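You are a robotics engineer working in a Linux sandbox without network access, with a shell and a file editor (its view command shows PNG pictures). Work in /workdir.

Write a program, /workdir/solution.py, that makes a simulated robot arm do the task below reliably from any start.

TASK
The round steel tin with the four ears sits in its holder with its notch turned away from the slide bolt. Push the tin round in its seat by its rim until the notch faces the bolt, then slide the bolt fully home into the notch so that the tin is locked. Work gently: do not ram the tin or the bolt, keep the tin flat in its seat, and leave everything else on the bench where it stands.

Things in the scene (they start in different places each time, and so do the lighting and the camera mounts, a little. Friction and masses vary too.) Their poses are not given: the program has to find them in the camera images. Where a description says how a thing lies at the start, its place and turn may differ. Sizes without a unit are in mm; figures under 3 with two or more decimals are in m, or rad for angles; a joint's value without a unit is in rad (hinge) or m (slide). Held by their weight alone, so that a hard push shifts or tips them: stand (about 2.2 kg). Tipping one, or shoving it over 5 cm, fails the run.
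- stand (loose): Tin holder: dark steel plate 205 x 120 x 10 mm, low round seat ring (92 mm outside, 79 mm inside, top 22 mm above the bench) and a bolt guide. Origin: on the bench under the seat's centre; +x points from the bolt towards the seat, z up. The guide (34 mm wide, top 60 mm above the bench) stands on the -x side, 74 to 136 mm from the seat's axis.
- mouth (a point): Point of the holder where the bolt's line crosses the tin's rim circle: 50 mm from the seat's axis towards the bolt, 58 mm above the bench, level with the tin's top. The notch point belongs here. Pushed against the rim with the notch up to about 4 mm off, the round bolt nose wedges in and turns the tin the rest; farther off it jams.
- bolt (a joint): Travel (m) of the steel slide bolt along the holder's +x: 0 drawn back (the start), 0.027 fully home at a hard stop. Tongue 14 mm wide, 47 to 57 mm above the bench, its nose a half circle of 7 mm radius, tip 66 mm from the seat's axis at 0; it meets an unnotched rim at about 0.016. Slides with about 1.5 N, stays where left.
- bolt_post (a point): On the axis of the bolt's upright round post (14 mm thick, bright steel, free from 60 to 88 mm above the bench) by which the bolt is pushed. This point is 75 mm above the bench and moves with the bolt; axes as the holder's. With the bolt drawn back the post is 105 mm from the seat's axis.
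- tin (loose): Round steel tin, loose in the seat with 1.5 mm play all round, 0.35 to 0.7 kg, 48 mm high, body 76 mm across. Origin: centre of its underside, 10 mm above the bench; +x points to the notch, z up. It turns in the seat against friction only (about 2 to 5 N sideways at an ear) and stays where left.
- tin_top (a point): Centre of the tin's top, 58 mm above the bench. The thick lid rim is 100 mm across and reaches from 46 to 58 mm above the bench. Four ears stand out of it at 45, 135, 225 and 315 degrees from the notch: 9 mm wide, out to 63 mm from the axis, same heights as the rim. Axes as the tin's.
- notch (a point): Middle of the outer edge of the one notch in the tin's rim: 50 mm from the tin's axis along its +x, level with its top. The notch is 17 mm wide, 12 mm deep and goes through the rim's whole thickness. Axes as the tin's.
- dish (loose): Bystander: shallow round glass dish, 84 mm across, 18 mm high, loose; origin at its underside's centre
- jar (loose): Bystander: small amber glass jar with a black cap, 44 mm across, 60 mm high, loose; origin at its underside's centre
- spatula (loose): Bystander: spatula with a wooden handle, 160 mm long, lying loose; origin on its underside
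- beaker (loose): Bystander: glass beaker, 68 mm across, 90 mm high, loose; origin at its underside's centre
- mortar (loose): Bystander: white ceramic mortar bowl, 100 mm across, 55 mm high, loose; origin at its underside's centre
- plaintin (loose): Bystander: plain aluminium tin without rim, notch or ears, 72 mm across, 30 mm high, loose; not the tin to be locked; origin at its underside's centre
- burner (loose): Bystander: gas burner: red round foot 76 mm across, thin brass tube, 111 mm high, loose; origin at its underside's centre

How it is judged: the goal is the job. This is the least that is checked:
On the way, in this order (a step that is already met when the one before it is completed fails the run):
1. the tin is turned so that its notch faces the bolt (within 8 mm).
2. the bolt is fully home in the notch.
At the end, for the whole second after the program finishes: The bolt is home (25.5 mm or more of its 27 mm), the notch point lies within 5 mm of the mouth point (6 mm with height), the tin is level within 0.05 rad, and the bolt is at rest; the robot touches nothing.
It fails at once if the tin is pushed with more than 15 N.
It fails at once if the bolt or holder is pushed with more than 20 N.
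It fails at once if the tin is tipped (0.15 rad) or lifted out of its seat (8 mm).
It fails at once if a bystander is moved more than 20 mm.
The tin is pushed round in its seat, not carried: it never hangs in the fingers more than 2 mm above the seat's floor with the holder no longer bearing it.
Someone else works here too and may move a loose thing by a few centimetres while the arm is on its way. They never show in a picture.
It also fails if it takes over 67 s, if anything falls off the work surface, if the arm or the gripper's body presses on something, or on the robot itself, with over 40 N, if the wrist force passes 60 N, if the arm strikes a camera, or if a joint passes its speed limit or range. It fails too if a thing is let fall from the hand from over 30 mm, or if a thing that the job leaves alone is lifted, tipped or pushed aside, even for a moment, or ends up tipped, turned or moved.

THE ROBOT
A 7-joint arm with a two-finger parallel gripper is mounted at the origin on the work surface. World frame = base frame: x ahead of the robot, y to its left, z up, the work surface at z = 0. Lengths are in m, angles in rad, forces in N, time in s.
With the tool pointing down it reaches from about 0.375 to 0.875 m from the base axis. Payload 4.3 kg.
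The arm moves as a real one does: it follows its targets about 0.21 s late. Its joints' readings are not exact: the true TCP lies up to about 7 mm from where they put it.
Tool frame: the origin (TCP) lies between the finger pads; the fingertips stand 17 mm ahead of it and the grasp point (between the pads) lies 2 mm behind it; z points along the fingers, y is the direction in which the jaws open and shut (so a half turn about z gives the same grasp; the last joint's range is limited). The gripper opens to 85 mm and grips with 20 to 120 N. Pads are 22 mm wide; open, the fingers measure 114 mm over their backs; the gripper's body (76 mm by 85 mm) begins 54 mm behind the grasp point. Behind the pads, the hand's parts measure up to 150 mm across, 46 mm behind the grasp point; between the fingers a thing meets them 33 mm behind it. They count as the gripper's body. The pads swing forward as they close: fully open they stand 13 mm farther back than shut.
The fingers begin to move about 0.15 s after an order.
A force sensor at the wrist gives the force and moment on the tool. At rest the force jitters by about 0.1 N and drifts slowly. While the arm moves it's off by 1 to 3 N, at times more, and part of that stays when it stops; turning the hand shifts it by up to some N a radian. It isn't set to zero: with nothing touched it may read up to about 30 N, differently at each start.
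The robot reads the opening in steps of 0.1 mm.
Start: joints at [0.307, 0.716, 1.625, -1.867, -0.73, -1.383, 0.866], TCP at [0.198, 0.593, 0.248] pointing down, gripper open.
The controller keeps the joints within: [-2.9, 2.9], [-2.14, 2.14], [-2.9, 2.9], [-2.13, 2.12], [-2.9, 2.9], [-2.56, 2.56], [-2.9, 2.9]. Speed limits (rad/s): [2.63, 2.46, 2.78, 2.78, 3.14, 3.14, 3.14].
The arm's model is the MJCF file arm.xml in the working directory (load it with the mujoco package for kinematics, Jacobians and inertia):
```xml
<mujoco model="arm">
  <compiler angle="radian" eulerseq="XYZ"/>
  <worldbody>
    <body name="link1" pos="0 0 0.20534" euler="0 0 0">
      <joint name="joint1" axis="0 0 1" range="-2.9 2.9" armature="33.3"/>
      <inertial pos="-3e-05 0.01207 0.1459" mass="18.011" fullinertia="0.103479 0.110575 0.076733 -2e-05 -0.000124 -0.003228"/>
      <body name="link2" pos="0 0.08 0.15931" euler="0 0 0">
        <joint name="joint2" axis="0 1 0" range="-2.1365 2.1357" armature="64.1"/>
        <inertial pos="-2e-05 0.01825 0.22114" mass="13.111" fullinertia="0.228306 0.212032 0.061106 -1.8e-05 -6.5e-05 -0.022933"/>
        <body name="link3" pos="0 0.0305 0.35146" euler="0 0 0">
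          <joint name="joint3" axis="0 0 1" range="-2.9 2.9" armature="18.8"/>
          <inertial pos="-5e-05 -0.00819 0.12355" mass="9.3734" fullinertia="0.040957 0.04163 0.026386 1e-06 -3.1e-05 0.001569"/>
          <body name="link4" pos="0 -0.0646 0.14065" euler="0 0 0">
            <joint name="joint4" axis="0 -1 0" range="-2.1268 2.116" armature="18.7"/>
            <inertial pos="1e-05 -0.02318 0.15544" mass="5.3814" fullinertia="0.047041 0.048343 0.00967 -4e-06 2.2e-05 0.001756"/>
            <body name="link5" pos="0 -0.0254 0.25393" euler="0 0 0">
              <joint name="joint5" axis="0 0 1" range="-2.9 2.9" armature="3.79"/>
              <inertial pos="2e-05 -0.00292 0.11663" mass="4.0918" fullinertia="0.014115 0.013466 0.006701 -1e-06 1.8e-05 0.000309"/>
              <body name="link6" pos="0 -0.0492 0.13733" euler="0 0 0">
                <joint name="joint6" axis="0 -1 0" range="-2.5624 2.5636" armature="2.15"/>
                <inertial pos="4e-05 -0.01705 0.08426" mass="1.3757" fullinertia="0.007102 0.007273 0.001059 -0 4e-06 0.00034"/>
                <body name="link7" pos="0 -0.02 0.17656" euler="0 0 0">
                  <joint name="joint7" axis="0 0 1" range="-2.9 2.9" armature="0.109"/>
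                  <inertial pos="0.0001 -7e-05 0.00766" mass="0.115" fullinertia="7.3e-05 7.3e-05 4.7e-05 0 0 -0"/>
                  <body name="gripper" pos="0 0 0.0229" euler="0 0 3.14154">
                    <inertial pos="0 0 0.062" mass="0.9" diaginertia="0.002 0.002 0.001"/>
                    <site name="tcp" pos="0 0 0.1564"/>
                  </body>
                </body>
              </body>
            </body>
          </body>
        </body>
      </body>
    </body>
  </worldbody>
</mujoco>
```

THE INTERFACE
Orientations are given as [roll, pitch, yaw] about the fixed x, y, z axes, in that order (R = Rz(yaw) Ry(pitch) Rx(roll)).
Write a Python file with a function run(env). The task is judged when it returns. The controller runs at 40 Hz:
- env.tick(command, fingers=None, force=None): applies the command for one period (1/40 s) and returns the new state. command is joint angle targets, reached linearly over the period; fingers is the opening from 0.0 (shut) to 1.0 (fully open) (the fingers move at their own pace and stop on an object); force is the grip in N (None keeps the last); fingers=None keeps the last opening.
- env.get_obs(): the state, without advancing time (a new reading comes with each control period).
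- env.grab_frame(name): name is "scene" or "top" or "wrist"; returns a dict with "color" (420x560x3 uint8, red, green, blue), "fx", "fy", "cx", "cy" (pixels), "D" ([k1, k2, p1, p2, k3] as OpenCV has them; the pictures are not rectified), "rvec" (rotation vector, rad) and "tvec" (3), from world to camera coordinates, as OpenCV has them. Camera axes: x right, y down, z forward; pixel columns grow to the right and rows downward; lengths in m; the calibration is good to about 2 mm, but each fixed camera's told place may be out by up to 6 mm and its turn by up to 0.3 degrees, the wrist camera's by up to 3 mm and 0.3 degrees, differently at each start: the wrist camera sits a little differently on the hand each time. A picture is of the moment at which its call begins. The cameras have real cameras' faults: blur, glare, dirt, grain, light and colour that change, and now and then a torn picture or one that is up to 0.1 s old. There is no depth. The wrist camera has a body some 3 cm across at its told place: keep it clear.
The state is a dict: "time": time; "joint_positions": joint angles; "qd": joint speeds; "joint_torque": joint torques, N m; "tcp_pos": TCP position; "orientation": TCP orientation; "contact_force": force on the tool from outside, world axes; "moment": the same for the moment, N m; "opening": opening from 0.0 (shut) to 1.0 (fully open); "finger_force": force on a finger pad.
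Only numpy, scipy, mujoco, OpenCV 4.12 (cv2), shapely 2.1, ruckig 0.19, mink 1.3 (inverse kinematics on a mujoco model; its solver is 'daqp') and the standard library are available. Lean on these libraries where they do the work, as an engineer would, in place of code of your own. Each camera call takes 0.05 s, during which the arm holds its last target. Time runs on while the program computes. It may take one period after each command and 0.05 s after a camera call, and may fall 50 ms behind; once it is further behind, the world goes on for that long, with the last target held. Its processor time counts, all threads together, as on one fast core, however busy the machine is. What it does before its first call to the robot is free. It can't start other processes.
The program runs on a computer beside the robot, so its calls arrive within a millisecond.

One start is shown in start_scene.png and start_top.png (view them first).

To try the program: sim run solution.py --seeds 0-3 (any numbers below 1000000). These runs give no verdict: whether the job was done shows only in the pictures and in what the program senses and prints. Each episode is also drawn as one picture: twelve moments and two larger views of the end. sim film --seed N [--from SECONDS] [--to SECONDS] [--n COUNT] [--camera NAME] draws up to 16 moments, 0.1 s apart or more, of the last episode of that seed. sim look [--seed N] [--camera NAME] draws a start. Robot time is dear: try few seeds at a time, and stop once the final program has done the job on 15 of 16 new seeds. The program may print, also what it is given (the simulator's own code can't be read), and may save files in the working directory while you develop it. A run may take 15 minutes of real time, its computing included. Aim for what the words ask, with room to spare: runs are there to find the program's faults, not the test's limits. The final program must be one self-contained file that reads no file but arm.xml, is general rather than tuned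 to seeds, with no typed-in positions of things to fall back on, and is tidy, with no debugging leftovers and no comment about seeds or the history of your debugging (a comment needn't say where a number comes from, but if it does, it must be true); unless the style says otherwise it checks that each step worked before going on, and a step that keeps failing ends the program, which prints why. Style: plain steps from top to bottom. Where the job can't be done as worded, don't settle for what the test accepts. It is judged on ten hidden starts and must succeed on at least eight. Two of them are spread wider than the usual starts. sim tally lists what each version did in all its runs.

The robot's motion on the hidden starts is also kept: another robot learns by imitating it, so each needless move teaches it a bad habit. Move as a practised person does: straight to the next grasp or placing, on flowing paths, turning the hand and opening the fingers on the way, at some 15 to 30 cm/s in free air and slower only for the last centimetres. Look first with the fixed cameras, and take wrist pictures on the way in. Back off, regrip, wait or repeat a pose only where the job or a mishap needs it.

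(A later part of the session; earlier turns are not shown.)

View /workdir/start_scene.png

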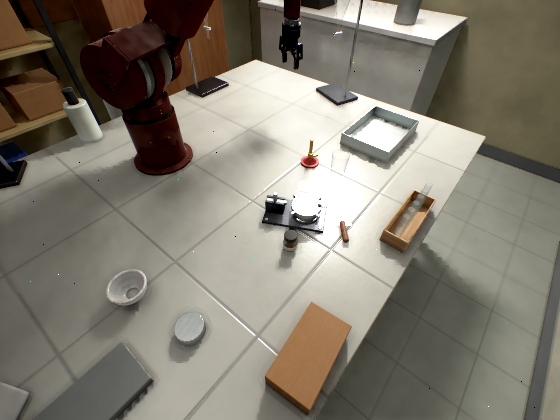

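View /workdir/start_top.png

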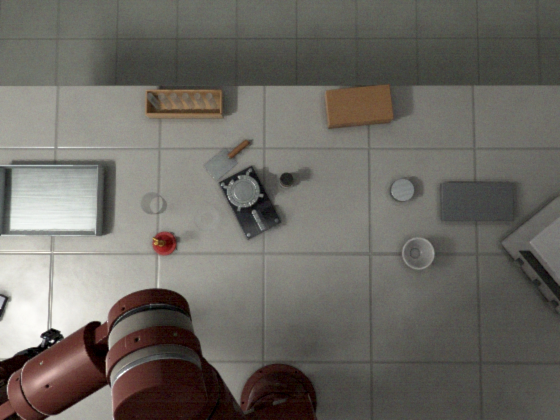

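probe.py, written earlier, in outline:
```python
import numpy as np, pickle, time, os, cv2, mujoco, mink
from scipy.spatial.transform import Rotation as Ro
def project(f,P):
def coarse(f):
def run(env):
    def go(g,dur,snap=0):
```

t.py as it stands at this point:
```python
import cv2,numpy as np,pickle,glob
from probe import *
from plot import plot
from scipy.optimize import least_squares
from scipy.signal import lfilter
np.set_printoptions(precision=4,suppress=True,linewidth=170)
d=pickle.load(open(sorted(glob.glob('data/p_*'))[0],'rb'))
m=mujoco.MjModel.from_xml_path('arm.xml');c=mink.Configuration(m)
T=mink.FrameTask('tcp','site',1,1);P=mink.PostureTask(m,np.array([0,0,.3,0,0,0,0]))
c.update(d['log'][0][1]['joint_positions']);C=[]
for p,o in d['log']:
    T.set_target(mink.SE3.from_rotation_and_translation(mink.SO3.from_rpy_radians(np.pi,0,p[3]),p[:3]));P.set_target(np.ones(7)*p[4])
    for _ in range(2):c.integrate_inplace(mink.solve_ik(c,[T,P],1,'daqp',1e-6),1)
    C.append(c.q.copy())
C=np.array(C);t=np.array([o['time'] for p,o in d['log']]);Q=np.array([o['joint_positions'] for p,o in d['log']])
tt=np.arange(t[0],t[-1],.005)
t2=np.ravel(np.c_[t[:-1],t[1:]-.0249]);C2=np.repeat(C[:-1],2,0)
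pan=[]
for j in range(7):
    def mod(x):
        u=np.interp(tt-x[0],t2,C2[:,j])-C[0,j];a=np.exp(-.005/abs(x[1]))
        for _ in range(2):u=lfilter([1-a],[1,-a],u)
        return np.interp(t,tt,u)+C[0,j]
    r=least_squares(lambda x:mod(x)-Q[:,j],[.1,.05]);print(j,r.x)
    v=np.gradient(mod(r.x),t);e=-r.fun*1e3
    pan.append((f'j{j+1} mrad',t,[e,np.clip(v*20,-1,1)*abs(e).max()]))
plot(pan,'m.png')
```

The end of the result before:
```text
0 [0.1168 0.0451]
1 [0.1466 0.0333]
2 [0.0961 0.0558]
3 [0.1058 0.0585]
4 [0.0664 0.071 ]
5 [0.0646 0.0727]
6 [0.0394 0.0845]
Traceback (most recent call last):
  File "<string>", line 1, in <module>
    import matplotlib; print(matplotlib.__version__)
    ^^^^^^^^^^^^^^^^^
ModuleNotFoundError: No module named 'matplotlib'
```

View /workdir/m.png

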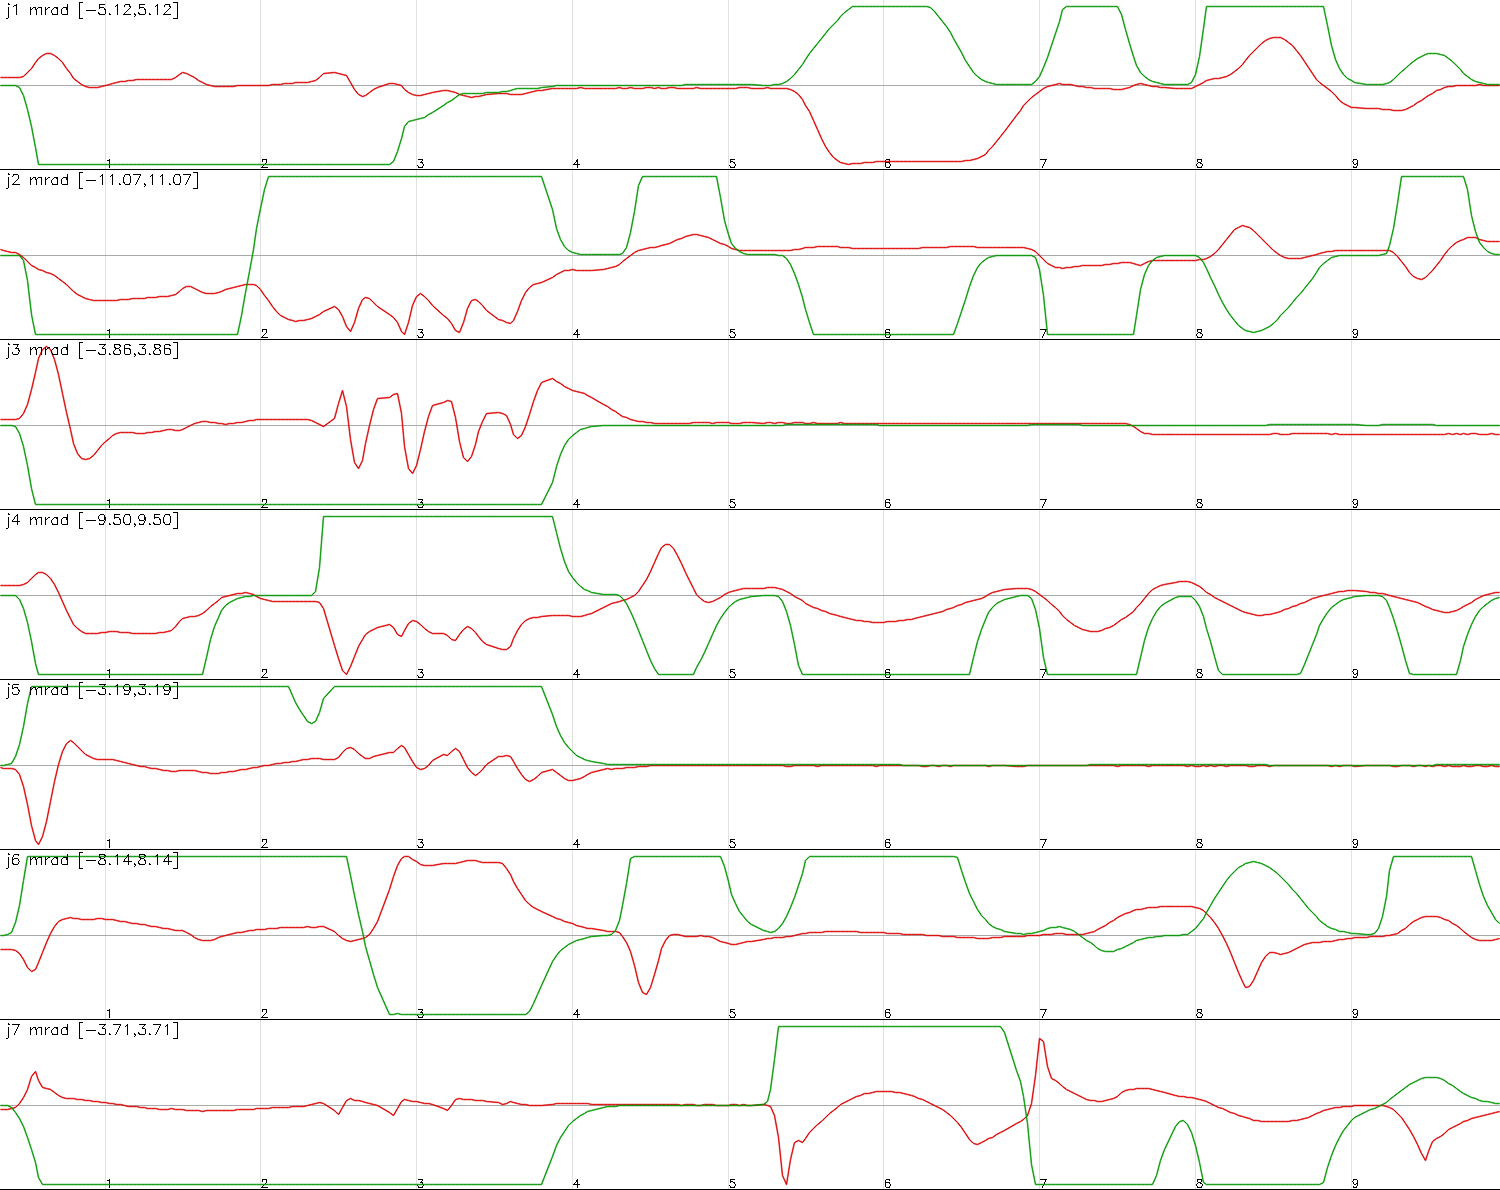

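```bash
cd /workdir; cat > t.py <<'E'
import cv2,numpy as np,pickle,glob
from probe import *
out=[]
for p in sorted(glob.glob('data/start_*')):
    d=pickle.load(open(p,'rb'));f=d['wrist'][0];o=d['obs'];R=Ro.from_euler('xyz',o['orientation']).as_matrix()
    uv=project(f,o['tcp_pos']+np.array([[x,y,z] for x in(-.011,.011) for y in(-.0425,.0425) for z in(.004,-.0335)])@R.T)
    im=np.mean([g['color'] for g in d['wrist']],0)
    c=cv2.resize((255*(im[260:400,40:420,::-1]/255)**.5).astype(np.uint8),None,fx=4,fy=4,interpolation=cv2.INTER_CUBIC)
    for u,v in uv:cv2.circle(c,(int((u-40+.5)*4),int((v-260+.5)*4)),2,(0,0,255),-1)
    out.append(c)
cv2.imwrite('m.png',np.vstack(out))
d=pickle.load(open('data/p_0.650_0.035.pkl','rb'));_,x,y,yaw=coarse(d['top'][0]);out=[]
for i in (2,-2):
  row=[]
  for z in (.01,.058):
    a,b=np.meshgrid(np.arange(-.16,.09,1/3000),np.arange(.08,-.08,-1/3000))
    f=d['wrist'][i];uv=project(f,np.dstack([x+a*np.cos(yaw)-b*np.sin(yaw),y+a*np.sin(yaw)+b*np.cos(yaw),a*0+z])).astype(np.float32)
    row.append(cv2.remap(f['color'][...,::-1],uv,None,cv2.INTER_CUBIC))
  out.append(np.hstack(row))
cv2.imwrite('m0.png',np.vstack(out))
E
python t.py
```

View /workdir/m.png

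View /workdir/m0.png

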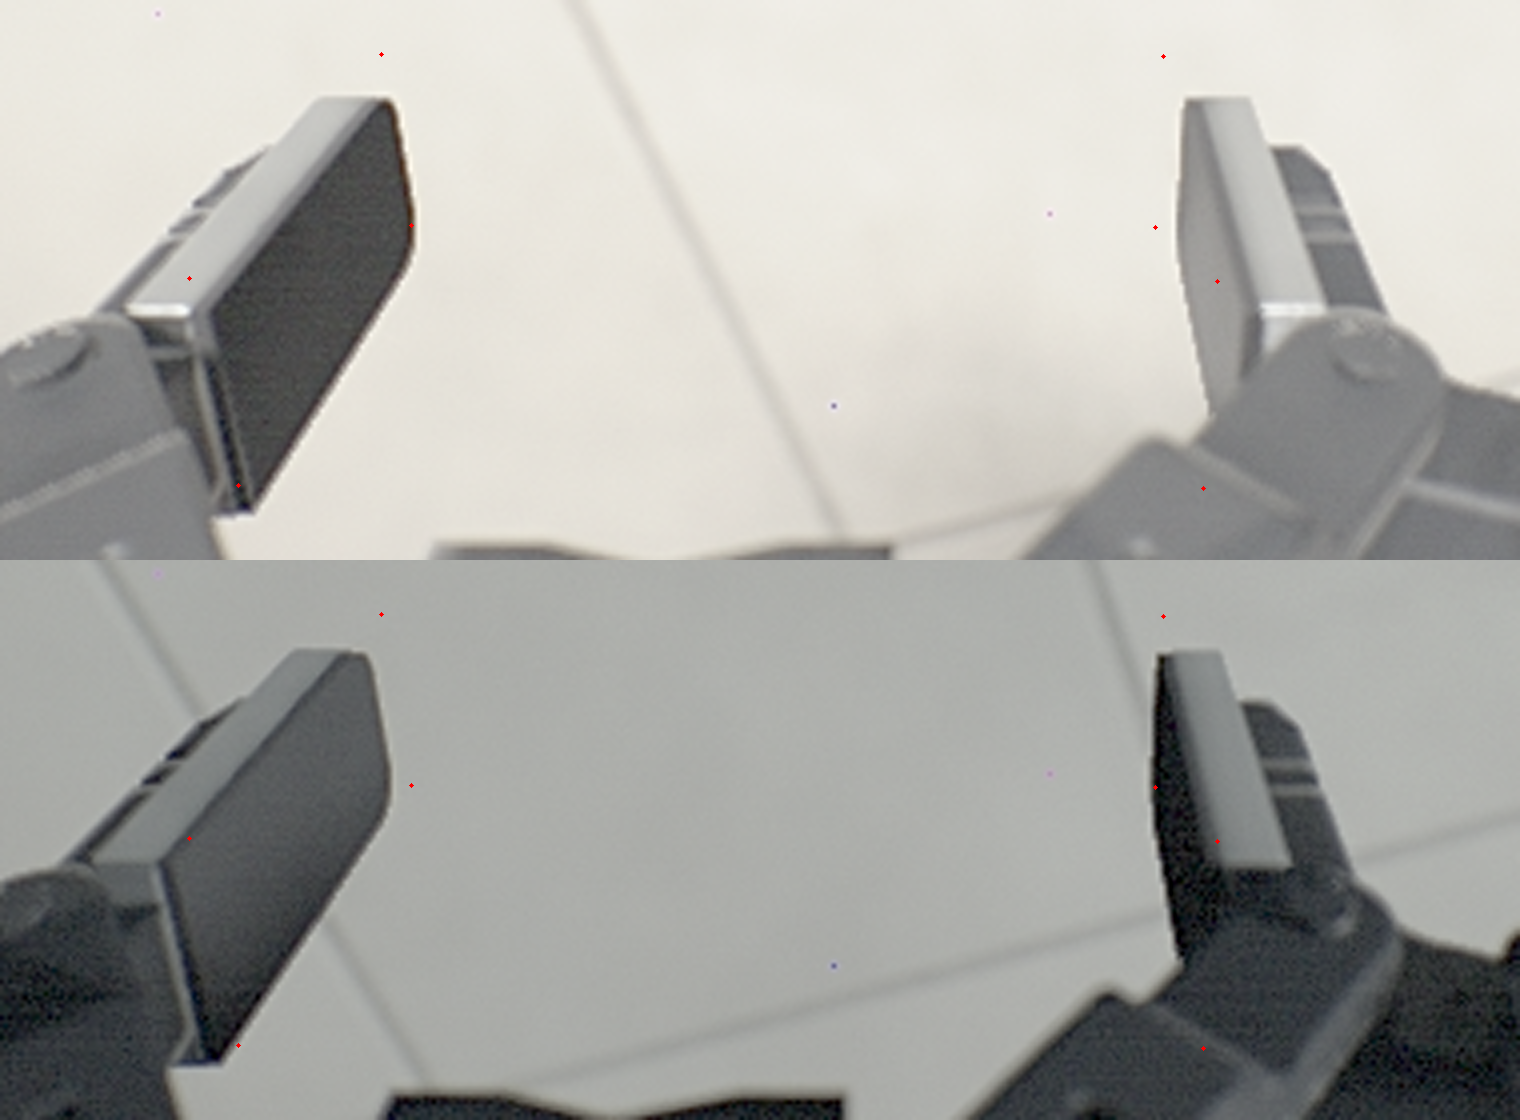

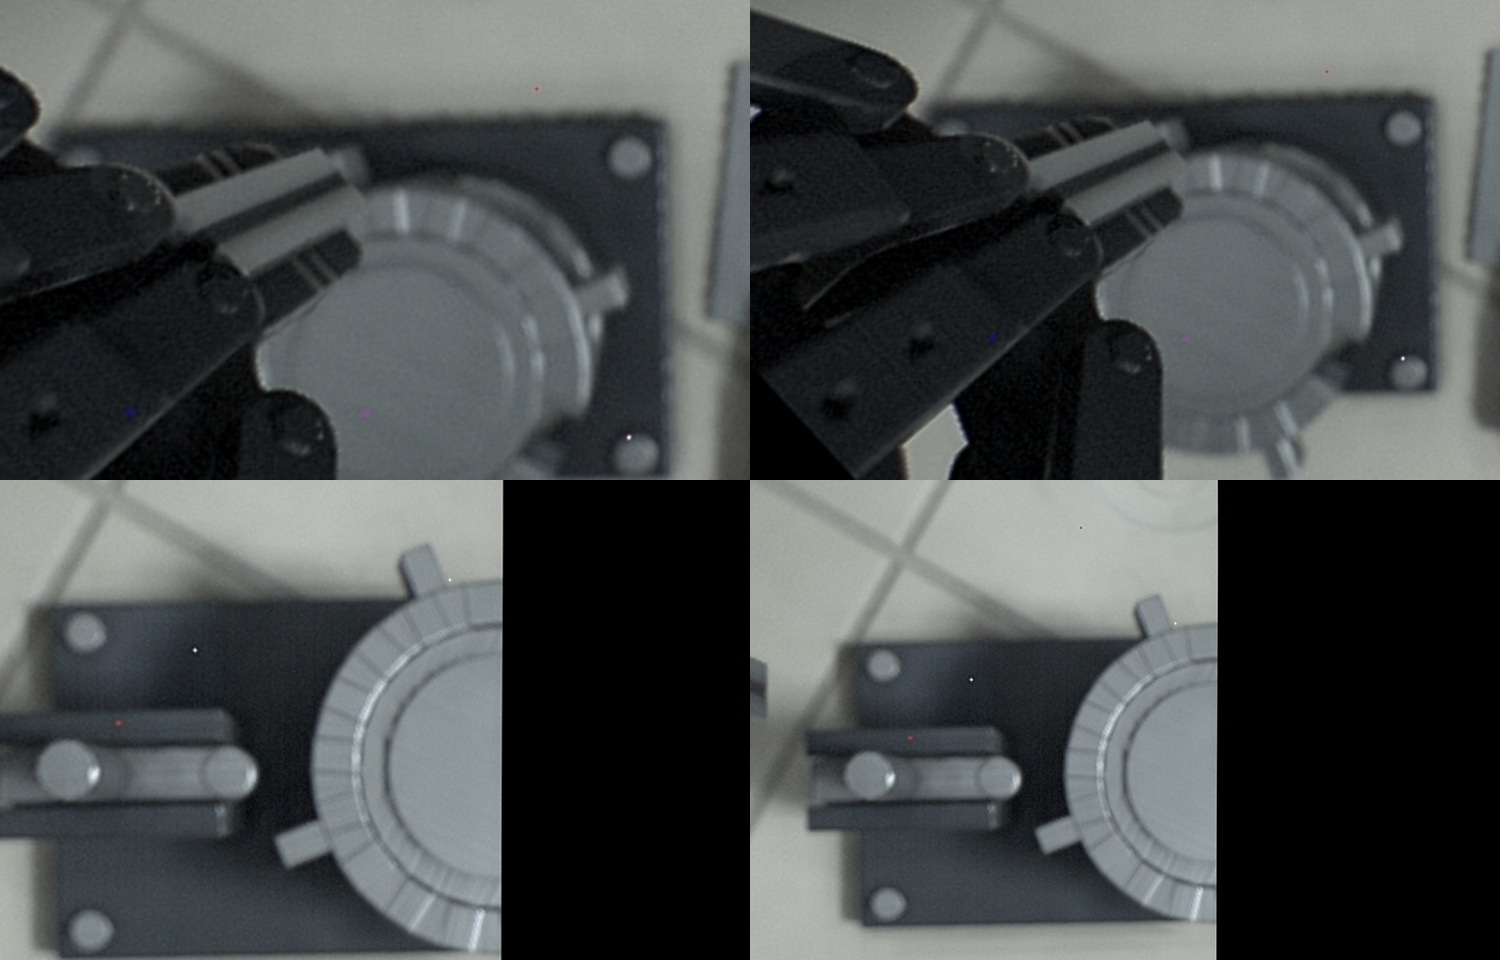

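```bash
cd /workdir; cat > vis.py <<'E'
"""Turn the tin by one of its ears until the notch faces the bolt, then slide the bolt home.

The shut fingers are the pusher for both.  The top camera finds the holder; the wrist camera
then follows holder, tin and bolt by fitting their edges.  Units are m, rad, N and s.
"""
from collections import deque

import cv2
import mink
import mujoco
import numpy as np
import ruckig
from scipy.interpolate import BPoly
from scipy.ndimage import median_filter
from scipy.optimize import least_squares
from scipy.spatial.transform import Rotation

DT = 1 / 40

# Holder and tin.
PLATE_BACK, PLATE_FRONT, PLATE_HALF, PLATE_TOP = -0.140, 0.065, 0.060, 0.010
SCREWS = np.array([(x, y) for x in (-0.129, 0.054) for y in (-0.049, 0.049)])
SCREW_R, SCREW_TOP = 0.006, 0.012
SEAT_R, SEAT_TOP = 0.046, 0.022
GUIDE_BACK, GUIDE_FRONT, GUIDE_HALF, GUIDE_TOP = -0.136, -0.074, 0.017, 0.060
NOSE_X, BOLT_R, BOLT_BOTTOM, BOLT_TOP, BOLT_TRAVEL = -0.073, 0.007, 0.047, 0.057, 0.027
POST_X, POST_TOP = -0.105, 0.088
RIM_R, RIM_BOTTOM, RIM_TOP = 0.050, 0.046, 0.058
EAR_R, EAR_HALF = 0.063, 0.0045
NOTCH_R, NOTCH_HALF = 0.038, 0.0085
QUARTERS = np.arange(4) * np.pi / 2

# A "layout" is a vector: the holder's place and heading, the tin's offset in its seat and the
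# heading of its notch (all along world axes), and the bolt's travel.
X, Y, Z, YAW, PLAY_X, PLAY_Y, NOTCH, TRAVEL = range(8)
HOLDER, TIN, BOLT = range(3)

# The part of the wrist picture that the shut hand hides, with a margin (pixels).
HAND_OUTLINE = np.array([(0, 378), (135, 310), (180, 308), (196, 272), (212, 256), (264, 256),
                         (279, 274), (281, 310), (315, 312), (465, 420), (0, 420)], np.int32)


class Failure(Exception):
    """A step cannot be completed."""


# ---------------------------------------------------------------- geometry

def wrap(angle, period=2 * np.pi):
    return (angle + period / 2) % period - period / 2


def unit(angle):
    return np.stack([np.cos(angle), np.sin(angle)], axis=-1)


def heading(xy):
    return np.arctan2(xy[..., 1], xy[..., 0])


def length(v):
    return np.linalg.norm(v, axis=-1)


def turned(xy, angle):
    c, s = np.cos(angle), np.sin(angle)
    return np.asarray(xy) @ np.array([[c, s], [-s, c]])


def to_holder(layout, xy):
    return turned(xy - layout[:2], -layout[YAW])


def from_holder(layout, xy):
    return layout[:2] + turned(xy, layout[YAW])


def tin_centre(layout):
    return layout[:2] + layout[[PLAY_X, PLAY_Y]]


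def turn_needed(layout):
    """The turn of the tin that brings the notch to the mouth."""
    mouth = from_holder(layout, (-RIM_R, 0))
    return wrap(heading(mouth - tin_centre(layout)) - layout[NOTCH])


def outside_box(xy, back, front, half):
    """How far points lie outside a box along the x axis (negative inside)."""
    return np.maximum(np.maximum(back - xy[..., 0], xy[..., 0] - front), abs(xy[..., 1]) - half)


def outside_tin(xy):
    """How far points in the tin's frame lie outside its rim and ears."""
    by_ear = length(xy)[..., None] * unit(wrap(heading(xy) - np.pi / 4, np.pi / 2))
    return np.minimum(length(xy) - RIM_R, outside_box(by_ear, 0, EAR_R, EAR_HALF))


def outside_screws(xy):
    return length(xy[..., None, :] - SCREWS).min(axis=-1) - SCREW_R


def edge_model():
    """Points on the parts' outlines: place, outward normal, the heights of the side face,
    the part, and whether the picture gets brighter (+1) or darker (-1) outwards."""
    def line(a, b, count):
        along = np.subtract(b, a)
        return np.linspace(a, b, count + 2)[1:-1], np.tile(unit(heading(along) - np.pi / 2), (count, 1))

    def arc(centre, radius, first, last, count):
        normal = unit(np.linspace(first, last, count))
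        return centre + radius * normal, normal

    def chain(corners, counts, angle=0.0):
        corners = turned(corners, angle)
        return [line(a, b, n) for a, b, n in zip(corners, corners[1:], counts)]

    plate = chain([(PLATE_BACK, -PLATE_HALF), (PLATE_FRONT, -PLATE_HALF), (PLATE_FRONT, PLATE_HALF),
                   (PLATE_BACK, PLATE_HALF), (PLATE_BACK, -PLATE_HALF)], (44, 26, 44, 26))
    screws = [arc(screw, SCREW_R, 0, 5.5, 8) for screw in SCREWS]
    tin = chain([(RIM_R, -NOTCH_HALF), (NOTCH_R, -NOTCH_HALF), (NOTCH_R, NOTCH_HALF),
                 (RIM_R, NOTCH_HALF)], (6, 0, 6))
    for quarter in QUARTERS:
        tin += chain([(RIM_R, -EAR_HALF), (EAR_R, -EAR_HALF), (EAR_R, EAR_HALF), (RIM_R, EAR_HALF)],
                     (7, 3, 7), quarter + np.pi / 4)
        tin += [arc(0, RIM_R, quarter + side * 0.22, quarter + side * 0.64, 9) for side in (-1, 1)]
    nose = [arc((NOSE_X, 0), BOLT_R, -1.6, 1.6, 15)]
    groups = [(plate, 0, PLATE_TOP, HOLDER, 1), (screws, SCREW_TOP, SCREW_TOP, HOLDER, -1),
              (tin, RIM_BOTTOM, RIM_TOP, TIN, -1), (nose, BOLT_BOTTOM, BOLT_TOP, BOLT, -1)]
    rows = np.vstack([np.hstack([xy, normal, np.tile(tags, (len(xy), 1))])
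                      for pieces, *tags in groups for xy, normal in pieces])
    return rows[:, :2], rows[:, 2:4], *rows[:, 4:].T


EDGE_XY, EDGE_NORMAL, EDGE_BOTTOM, EDGE_TOP, EDGE_PART, EDGE_SIGN = edge_model()


def placed(layout, xy):
    """World places of the edge model's points `xy`, each given in its own part's frame."""
    on_holder = from_holder(layout, xy + np.outer(EDGE_PART == BOLT, (layout[TRAVEL], 0)))
    on_tin = tin_centre(layout) + turned(xy, layout[NOTCH])
    return np.where((EDGE_PART == TIN)[:, None], on_tin, on_holder)


# ---------------------------------------------------------------- seeing

class Picture:
    """A grey picture and its camera, which stands `shift` (camera axes) from its told place."""

    def __init__(self, frame, on_wrist=False, shift=0.0):
        grey = cv2.cvtColor(frame["color"].astype(np.float32), cv2.COLOR_RGB2GRAY)
        self.grey = cv2.GaussianBlur(grey, (0, 0), 1.0 if on_wrist else 0.5)
        self.clear = np.zeros(grey.shape, np.float32)
        self.clear[4:-4, 4:-4] = 1
        if on_wrist:
            cv2.fillPoly(self.clear, [HAND_OUTLINE], 1)
        self.matrix = np.array([[frame["fx"], 0, frame["cx"]], [0, frame["fy"], frame["cy"]], [0, 0, 1]])
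        self.distortion = frame["D"]
        self.rvec, self.tvec = frame["rvec"], frame["tvec"] - shift
        self.rotation = Rotation.from_rotvec(self.rvec)
        self.eye = -self.rotation.inv().apply(self.tvec)

    def pixels(self, xy, z):
        points = np.concatenate([xy, np.broadcast_to(z, xy.shape[:-1])[..., None]], axis=-1)
        uv, _ = cv2.projectPoints(points.reshape(-1, 3), self.rvec, self.tvec, self.matrix, self.distortion)
        return uv.reshape(xy.shape)

    def brightness(self, uv):
        return cv2.remap(self.grey, uv.astype(np.float32), None, cv2.INTER_LINEAR,
                         borderMode=cv2.BORDER_REPLICATE)

    def shows(self, uv):
        return cv2.remap(self.clear, uv.astype(np.float32), None, cv2.INTER_NEAREST) > 0

    def sight_line(self, xy, z, height):
        """Where the lines of sight to the points (xy, z) pass the given height."""
        return xy + (self.eye[:2] - xy) * np.asarray((height - z) / (self.eye[2] - z))[..., None]

    def plan_view(self, corner, shape, step, z):
        """Pixels of a level grid (rows along x, columns along y), and which of them show."""
        r = self.rotation.as_matrix()
        to_camera = np.c_[r[:, 1] * step, r[:, 0] * step, r @ (*corner, z) + self.tvec]
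        uv, pinhole = (cv2.initUndistortRectifyMap(self.matrix, d, np.linalg.inv(to_camera), np.eye(3),
                                                   shape[::-1], cv2.CV_32FC2)[0]
                       for d in (self.distortion, None))
        return uv, self.shows(uv) & self.shows(pinhole)


def search_holder(picture, centre, half_size, yaws):
    """Rough place and heading of the dark plate with the bright disc on it."""
    step, reach, ahead = 0.005, 26, -(PLATE_BACK + PLATE_FRONT) / 2
    cells = (np.asarray(half_size) / step).astype(int) + reach
    corner = centre - cells * step
    uv, shown = picture.plan_view(corner, tuple(2 * cells + 1), step, PLATE_TOP)
    view = np.log(picture.brightness(uv) + 10)
    view[~shown] = np.percentile(view[shown], (3, 80)).mean() if shown.any() else 0
    grid = np.dstack(np.mgrid[-reach:reach + 1, -reach:reach + 1]) * step
    disc, disc_edge = picture.sight_line(centre + np.array([(0, 0), (RIM_R, 0)]), RIM_TOP, PLATE_TOP) - centre
    matches = []
    for yaw in yaws:
        xy = grid - ahead * unit(yaw)
        bright = outside_box(turned(xy, -yaw), PLATE_BACK, PLATE_FRONT, PLATE_HALF) > 0
        bright |= length(xy - disc) < length(disc_edge - disc)
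        scores = cv2.matchTemplate(view, bright.astype(np.float32), cv2.TM_CCOEFF_NORMED)
        _, score, _, (column, row) = cv2.minMaxLoc(scores)
        matches.append((score, *(corner + (np.array([row, column]) + reach) * step + ahead * unit(yaw)), yaw))
    return max(matches)[1:]


def search_ears(picture, layout):
    """The notch heading, within an eighth of a turn of the layout's, that best explains the ears."""
    angles = layout[NOTCH] + np.radians(np.arange(0, 360, 2))
    ring = np.array([0.044, 0.054, 0.056, 0.058, 0.060])[:, None, None] * unit(angles)
    xy = tin_centre(layout) + ring
    uv = picture.pixels(xy, RIM_TOP)
    seen, shown = picture.brightness(uv), picture.shows(uv)[1:]
    steel, seen = median_filter(seen[0], 21, mode="wrap"), seen[1:]
    # An ear differs from what lies on both sides of it, and is more like the rim.
    left, right = np.roll(seen, 5, axis=1), np.roll(seen, -5, axis=1)
    shown &= np.roll(shown, 5, axis=1) & np.roll(shown, -5, axis=1)
    ridge = np.maximum(seen - np.maximum(left, right), np.minimum(left, right) - seen).clip(0)
    like_rim = abs(seen - steel) < np.minimum(abs(left - steel), abs(right - steel))
    score = (np.sqrt(ridge) * like_rim * shown).reshape(-1, 45).sum(axis=0)
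    score = sum(np.roll(score, k) for k in range(-2, 3))
    return layout[NOTCH] + wrap(np.radians(2 * score.argmax()), np.pi / 2)


def notch_evidence(picture, layout):
    """For the four gaps between the ears, starting at the layout's notch: positive if the rim
    is broken there, negative if it is whole, zero if the picture cannot tell."""
    radii = np.linspace(0.042, 0.048, 4)[:, None, None]
    angles = np.r_[np.linspace(-0.11, 0.11, 5), np.linspace(-0.5, -0.27, 5), np.linspace(0.27, 0.5, 5)]
    evidence = np.zeros(4)
    for i, gap in enumerate(layout[NOTCH] + QUARTERS):
        xy = tin_centre(layout) + radii * unit(gap + angles)
        uv = picture.pixels(xy, RIM_TOP)
        if picture.shows(uv[:, :5]).all():
            seen, shown = picture.brightness(uv), picture.shows(uv)
            sides = [np.median(seen[:, k:k + 5]) for k in (5, 10) if shown[:, k:k + 5].all()]
            if sides:
                contrast = min(np.median(abs(np.log((seen[:, :5] + 5) / (side + 5)))) for side in sides)
                evidence[i] = min(contrast, 0.5) - 0.12
    return evidence


def expected_edges(picture, layout):
    """Height at which each model edge shows, its sign (0 if either) and whether it is usable."""
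    xy = placed(layout, EDGE_XY)
    normal = placed(layout, EDGE_XY + EDGE_NORMAL) - xy
    depth = picture.eye[2] - layout[Z] - EDGE_TOP
    facing = ((picture.eye[:2] - xy) * normal).sum(axis=1) / depth
    side_pixels = facing * (EDGE_TOP - EDGE_BOTTOM) * picture.matrix[0, 0] / depth
    plate = EDGE_SIGN > 0
    z = layout[Z] + np.where(facing < 0, EDGE_TOP, np.where(plate, EDGE_BOTTOM, (EDGE_TOP + EDGE_BOTTOM) / 2))

    def at(height):
        return picture.sight_line(xy, z, layout[Z] + height)

    hidden = np.zeros(len(xy), bool)
    for height in (SEAT_TOP, RIM_BOTTOM, GUIDE_TOP):
        hidden |= outside_tin(turned(at(height) - tin_centre(layout), -layout[NOTCH])) < 0.003
        hidden |= outside_box(to_holder(layout, at(height)), GUIDE_BACK, GUIDE_FRONT, GUIDE_HALF) < 0.003
    behind = to_holder(layout, at(PLATE_TOP))
    off_plate = outside_box(behind, PLATE_BACK, PLATE_FRONT, PLATE_HALF)
    muddled = (side_pixels > 2.5) | (abs(off_plate) < 0.003) | (outside_screws(behind) < 0.002)
    sign = np.where((EDGE_PART != HOLDER) & (off_plate > 0), 0, EDGE_SIGN)
    return z, sign, ~np.where(EDGE_PART == HOLDER, hidden, muddled)


def fit_edges(picture, layout, reaches):
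    """Pull the layout onto the picture's edges, searching within each reach in turn.
    Returns it with the number of edge points that agree, and that were sought, per part."""
    spread = np.array([0.01, 0.01, 0.004, 0.1, 0.0007, 0.0007, 0.1, 0.005])
    prior = layout.copy()
    prior[[PLAY_X, PLAY_Y]] = 0
    for reach in reaches:
        z, sign, usable = expected_edges(picture, layout)
        xy = placed(layout, EDGE_XY)
        uv = picture.pixels(xy, z)
        slope = np.stack([picture.pixels(xy + d[:2], z + d[2]) - uv for d in np.eye(3) * 1e-4], axis=2) / 1e-4
        normal = placed(layout, EDGE_XY + EDGE_NORMAL) - xy
        along = np.einsum("nij,nj->ni", slope[..., :2], turned(normal, np.pi / 2))
        across = unit(heading(along) + np.pi / 2)
        scale = picture.matrix[0, 0] / length(picture.eye - (*layout[:2], RIM_BOTTOM))

        # The strongest edge of the right sign across each model point.
        offsets = np.arange(-1, 1.01, 1 / 16) * (reach * scale + 1)
        scan = uv[:, None] + offsets[:, None] * across[:, None]
        rise = picture.brightness(scan + across[:, None]) - picture.brightness(scan - across[:, None])
        rise = np.where(sign[:, None] == 0, abs(rise), rise * sign[:, None])
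        best = (rise * (1 - 0.5 * (offsets / offsets[-1]) ** 2)).argmax(axis=1)
        strength = np.take_along_axis(rise, best[:, None], axis=1)
        peak = (rise - 0.7 * strength).clip(1e-6) * (abs(offsets - offsets[best, None]) < 2.5)
        miss = (peak * offsets).sum(axis=1) / peak.sum(axis=1)
        usable &= picture.shows(scan).all(axis=1) & (length(xy - picture.eye[:2]) < 1.3 * (picture.eye[2] - z))
        found = usable & (strength[:, 0] > 4)

        # A robust linear step.
        moves = np.stack([np.c_[placed(layout + d, EDGE_XY) - xy, np.full(len(xy), d[Z])]
                          for d in np.diag(spread) * 1e-3], axis=2) / 1e-3
        gain = np.einsum("ni,nij,njk->nk", across, slope, moves)
        weight = np.sqrt((strength[found, 0] / 20).clip(max=1))
        a = np.vstack([gain[found] * weight[:, None], np.eye(8)])
        b = np.r_[miss[found] * weight, (prior - layout) / spread]
        step = least_squares(lambda s: a @ s - b, np.zeros(8), lambda s: a, loss="soft_l1",
                             f_scale=max(0.3, 0.1 * reach * scale), ftol=1e-3).x
        layout = layout + step * spread
    agree = found & (abs(gain @ step - miss) < 1.2)
    parts = EDGE_PART.astype(int)
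    return layout, np.bincount(parts, agree), np.bincount(parts, usable)
E
cat > draw.py <<'E'
import numpy as np,cv2
def overlay(V,f,pic,L,zoom=1,text=''):
    im=f['color'][...,::-1].astype(np.uint8).copy();z,s,u=V.expected_edges(pic,L);uv=pic.pixels(V.placed(L,V.EDGE_XY),z)
    if zoom>1:
        c=uv[:140].mean(0).astype(int)-[280//zoom,210//zoom];im=cv2.resize(im[c[1]:c[1]+420//zoom,c[0]:c[0]+560//zoom],(560,420),interpolation=cv2.INTER_CUBIC);uv=(uv-c+.5)*zoom-.5
    for p,sg in zip(uv[u],s[u]):
        if abs(p).max()<2000:cv2.circle(im,tuple((p*16).astype(int)),12,{1:(0,255,0),-1:(0,0,255),0:(255,0,0)}[int(sg)],-1,cv2.LINE_AA,4)
    cv2.putText(im,text,(5,410),0,.55,(0,255,255),1)
    return im
def sheet(ims,path,n=3):
    ims=list(ims)+[ims[0]*0]*(-len(ims)%n)
    cv2.imwrite(path,np.vstack([np.hstack(ims[i:i+n]) for i in range(0,len(ims),n)]))
E
cat > t.py <<'E'
import pickle,glob,time,vis as V
from vis import *
from draw import *
np.set_printoptions(precision=2,suppress=True,linewidth=170)
S=np.array([1e3,1e3,1e3,57.3,1e3,1e3,57.3,1e3])
for k,p in enumerate(sorted(glob.glob('data/p_*'))):
    d=pickle.load(open(p,'rb'));f=dict(d['top'][0]);f['color']=np.median([g['color'] for g in d['top']],0)
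    t=time.process_time();pic=Picture(f);L=np.zeros(8);L[[X,Y,YAW]]=search_holder(pic,np.array([.6,0]),(.3,.5),np.radians(np.arange(-180,180,6)))
    L,a,u=fit_edges(pic,L,(.01,.005));L[NOTCH]=search_ears(pic,L);ev=notch_evidence(pic,L);L[NOTCH]+=QUARTERS[ev.argmax()];L,a,u=fit_edges(pic,L,(.004,))
    print('top',L*S,a,u,ev,time.process_time()-t);ims=[overlay(V,f,pic,L,4)]
    for f in d['wrist']:
        t=time.process_time();pic=Picture(f,True);L,a,u=fit_edges(pic,L,(.012,.005));e=L[NOTCH]=search_ears(pic,L);L,a,u=fit_edges(pic,L,(.003,.0015))
        print(L*S,round(e*57.3),a,u,notch_evidence(pic,L),round(time.process_time()-t,3));ims.append(overlay(V,f,pic,L))
    sheet([ims[i] for i in (0,1,2,3,6,7,8,9,11)],f'm{k}.png')
E
OMP_NUM_THREADS=1 python t.py
```

View /workdir/m0.png

```text
top [567.55 -31.87  10.79 -33.47  -1.73   2.03 168.73  -3.19] [152.  91.  15.] [159. 146.  15.] [-0.1  -0.09 -0.05 -0.1 ] 0.039231269999999985
[565.12 -42.15  -2.08 -33.12  -0.31  -0.4  164.63  -1.23] 160 [91. 19. 11.] [105.  40.  11.] [-0.06  0.    0.   -0.07] 0.014
[564.82 -42.68  -0.31 -33.    -1.6    2.88 167.13  -3.11] 165 [92. 42.  9.] [107.  83.   9.] [-0.11 -0.09 -0.1  -0.1 ] 0.012
[563.5  -43.52   0.24 -32.74  -2.2    2.82 165.88  -4.03] 166 [76. 55.  5.] [130. 118.   5.] [-0.09 -0.12 -0.11 -0.1 ] 0.011
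[561.29 -43.8   -1.47 -32.92  -1.77   3.69 162.56  -5.4 ] 164 [74. 42.  3.] [134.  99.   4.] [-0.06 -0.11 -0.1  -0.1 ] 0.011
[559.43 -43.3   -2.98 -32.76  -3.27   2.85 167.24  -8.82] 166 [80. 29.  1.] [129.  74.   3.] [-0.07  0.03 -0.1  -0.11] 0.012
[559.51 -43.51  -2.81 -32.63  -3.41   2.81 168.07 -10.71] 166 [79. 27.  1.] [128.  74.   3.] [-0.07  0.05 -0.1  -0.11] 0.011
[559.4  -43.09  -2.69 -33.12  -2.29   4.11 147.53 -11.61] 146 [61. 27.  0.] [103.  67.   2.] [-0.03 -0.06 -0.03 -0.12] 0.011
[563.02 -37.99  -7.3  -32.82   0.53   2.01 165.34 -11.06] 162 [63. 20.  4.] [111.  91.   5.] [-0.02 -0.1  -0.1  -0.11] 0.012
[560.72 -38.52   2.1  -32.52  -1.35   0.68 169.87  -1.43] 165 [61. 35.  6.] [109.  84.   6.] [-0.12 -0.09 -0.1  -0.11] 0.012
[563.03 -39.76  -0.81 -32.78  -2.4    2.21 167.38  -3.35] 166 [70. 43. 11.] [76. 64. 13.] [-0.1   0.    0.   -0.09] 0.011
[562.93 -39.79  -1.01 -32.79  -2.24   2.61 165.39  -3.05] 166 [68. 32.  6.] [76. 55. 10.] [-0.1  0.   0.   0. ] 0.011
top [606.34 -24.56   0.22   5.62  -1.83   0.64 226.72  -2.03] [161.  84.  15.] [161. 130.  15.] [-0.09 -0.1  -0.1  -0.08] 0.03645487999999997
[610.28 -27.72  -2.35   5.82  -1.99  -1.39 227.98  -3.05] 230 [91. 24.  5.] [91. 61.  7.] [-0.09  0.   -0.08 -0.09] 0.012
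[607.92 -26.32   1.58   6.14  -1.85  -0.07 225.6   -2.11] 226 [67. 47.  6.] [94. 90.  6.] [-0.1  -0.11 -0.1  -0.1 ] 0.011
[607.1  -28.63  -1.55   5.71  -2.77   0.73 222.04 -13.16] 226 [97. 38.  0.] [129.  98.   4.] [-0.1  -0.06 -0.1  -0.07] 0.011
[605.6  -28.99  -1.63   5.88  -3.23   0.84 225.68  -5.55] 225 [96. 35.  2.] [138.  89.   3.] [-0.08 -0.09 -0.09 -0.07] 0.011
[604.56 -29.14  -2.55   5.88  -4.21   0.01 230.78  -5.31] 230 [98. 38.  2.] [135.  90.   4.] [-0.08 -0.1  -0.1  -0.06] 0.01
[604.55 -29.22  -2.39   5.86  -4.05  -0.1  229.66  -3.93] 229 [100.  36.   3.] [135.  90.   4.] [-0.07 -0.11 -0.08 -0.08] 0.01
[604.15 -28.58  -2.42   5.49  -4.52   0.2  229.65  -5.28] 229 [72. 26.  1.] [116.  92.   2.] [ 0.07 -0.02 -0.09 -0.07] 0.011
[604.4  -25.41  -0.92   5.75  -2.65   0.61 223.13 -11.18] 225 [67. 24.  3.] [97. 78.  5.] [ 0.24  0.   -0.12  0.38] 0.011
[604.3  -25.58  -0.97   5.94  -2.34   0.18 228.72  -1.33] 228 [67. 52.  4.] [105.  99.   6.] [-0.1  -0.09 -0.11 -0.06] 0.011
[605.44 -25.84  -2.51   5.88  -2.24  -0.46 226.95  -2.9 ] 227 [72. 32.  4.] [83. 57. 15.] [-0.11  0.    0.   -0.09] 0.011
[605.72 -25.63  -1.86   5.89  -2.46   0.1  227.84  -2.66] 228 [69. 25.  3.] [81. 42. 11.] [-0.09  0.    0.   -0.04] 0.01
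top [615.22  30.92   3.51 -28.    -1.58   1.15 167.99  -2.22] [165.  86.  15.] [170. 149.  15.] [-0.06 -0.03 -0.01 -0.07] 0.03685831000000006
[609.11  19.33  -3.63 -28.28   4.76   0.23 166.27  -1.72] 171 [92.  5. 11.] [105.  38.  11.] [-0.08  0.    0.   -0.1 ] 0.013
[608.46  19.37  -2.21 -28.28  -1.14   1.66 164.42  -3.12] 164 [101.  41.   8.] [106.  81.   9.] [-0.09 -0.04 -0.09 -0.06] 0.011
[608.79  18.02  -0.81 -27.81  -3.22   3.45 166.12  -5.62] 165 [79. 75.  4.] [130. 122.   5.] [-0.07 -0.1  -0.04 -0.07] 0.011
[608.51  16.94  -1.07 -27.89  -3.67   4.32 160.54  -8.6 ] 166 [64. 50.  2.] [136.  95.   4.] [-0.06 -0.1  -0.09 -0.06] 0.011
[608.31  16.37  -0.95 -27.89  -3.92   4.26 160.9  -11.42] 165 [70. 46.  2.] [129.  84.   3.] [-0.03  0.33 -0.08 -0.05] 0.011
[608.21  16.45  -1.1  -27.87  -3.98   4.22 158.82 -11.78] 164 [66. 49.  2.] [127.  86.   3.] [-0.04  0.13 -0.05 -0.08] 0.011
[607.8   16.47  -1.5  -27.91  -3.97   4.95 159.25 -12.33] 161 [63. 29.  0.] [117.  77.   3.] [ 0.14  0.09 -0.08 -0.05] 0.011
[607.12  23.6   -0.11 -28.2   -4.62   1.69 163.85 -12.33] 166 [75. 25.  0.] [118.  92.   4.] [ 0.02 -0.07 -0.07 -0.12] 0.011
[606.22  24.42  -1.64 -27.77  -2.36   1.07 168.62  -3.08] 165 [86. 50.  5.] [117.  88.   6.] [-0.05 -0.08 -0.06 -0.08] 0.011
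[606.54  22.99  -3.37 -27.87  -2.02   2.03 166.31  -3.1 ] 165 [68. 27. 11.] [78. 56. 15.] [-0.07  0.    0.   -0.07] 0.011
[606.58  23.29  -3.08 -27.84  -1.93   1.99 166.36  -2.89] 166 [65. 20.  6.] [76. 55. 12.] [-0.07  0.    0.    0.  ] 0.01
top [651.11  35.52  11.04  30.72  -0.21  -0.32 141.67   0.59] [153.  82.  15.] [162. 139.  15.] [-0.09 -0.08 -0.08 -0.09] 0.034031289999999936
[659.74  18.82   1.17  30.93  -1.23  -0.08 134.98   0.59] 140 [78. 21.  0.] [107.  51.   0.] [-0.1  -0.08 -0.09 -0.01] 0.011
[658.11  17.33   1.83  31.24  -0.13   0.17 140.78   0.59] 140 [72. 41.  0.] [107. 104.   5.] [-0.04  0.13 -0.08 -0.02] 0.01
[657.07  14.94  -2.06  30.91   0.31   8.71 130.64   8.06] 132 [75. 11.  2.] [127.  97.   4.] [ 0.38  0.38 -0.1   0.01] 0.01
[658.05  15.17   0.75  31.36  -1.94  -1.95 141.01  -3.11] 140 [89. 49.  1.] [135.  89.   3.] [-0.09  0.26 -0.09 -0.11] 0.011
[657.68  13.96  -0.66  31.43  -2.76  -1.57 140.73  -5.74] 141 [86. 40.  1.] [130.  79.   3.] [-0.1   0.02  0.   -0.1 ] 0.01
[657.58  13.92  -0.73  31.44  -2.62  -1.35 141.9  -24.94] 141 [88. 32.  0.] [129.  78.   1.] [-0.09  0.03 -0.04 -0.11] 0.009
[657.18  13.71  -1.76  31.48  -3.54  -0.1  138.32 -23.84] 139 [83. 19.  0.] [121.  76.   1.] [-0.06  0.18  0.38 -0.11] 0.01
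[655.88  17.91   0.08  31.12  -0.48  -1.16 141.69 -35.3 ] 141 [80. 40.  0.] [105.  89.   1.] [-0.11 -0.07 -0.1  -0.09] 0.011
[655.03  17.46  -0.24  31.27  -0.96  -0.73 142.27 -42.5 ] 142 [73. 52.  2.] [103.  90.   2.] [-0.1  -0.09 -0.11 -0.08] 0.01
[649.58  14.13  -1.61  30.96   4.34   3.12 141.59 -34.96] 142 [62. 34.  4.] [82. 60.  6.] [-0.11 -0.11  0.    0.  ] 0.01
[650.06  14.62  -1.57  30.94   3.87   2.88 141.22 -28.43] 141 [60. 32.  4.] [80. 52.  5.] [ 0.  -0.1  0.   0. ] 0.009
```

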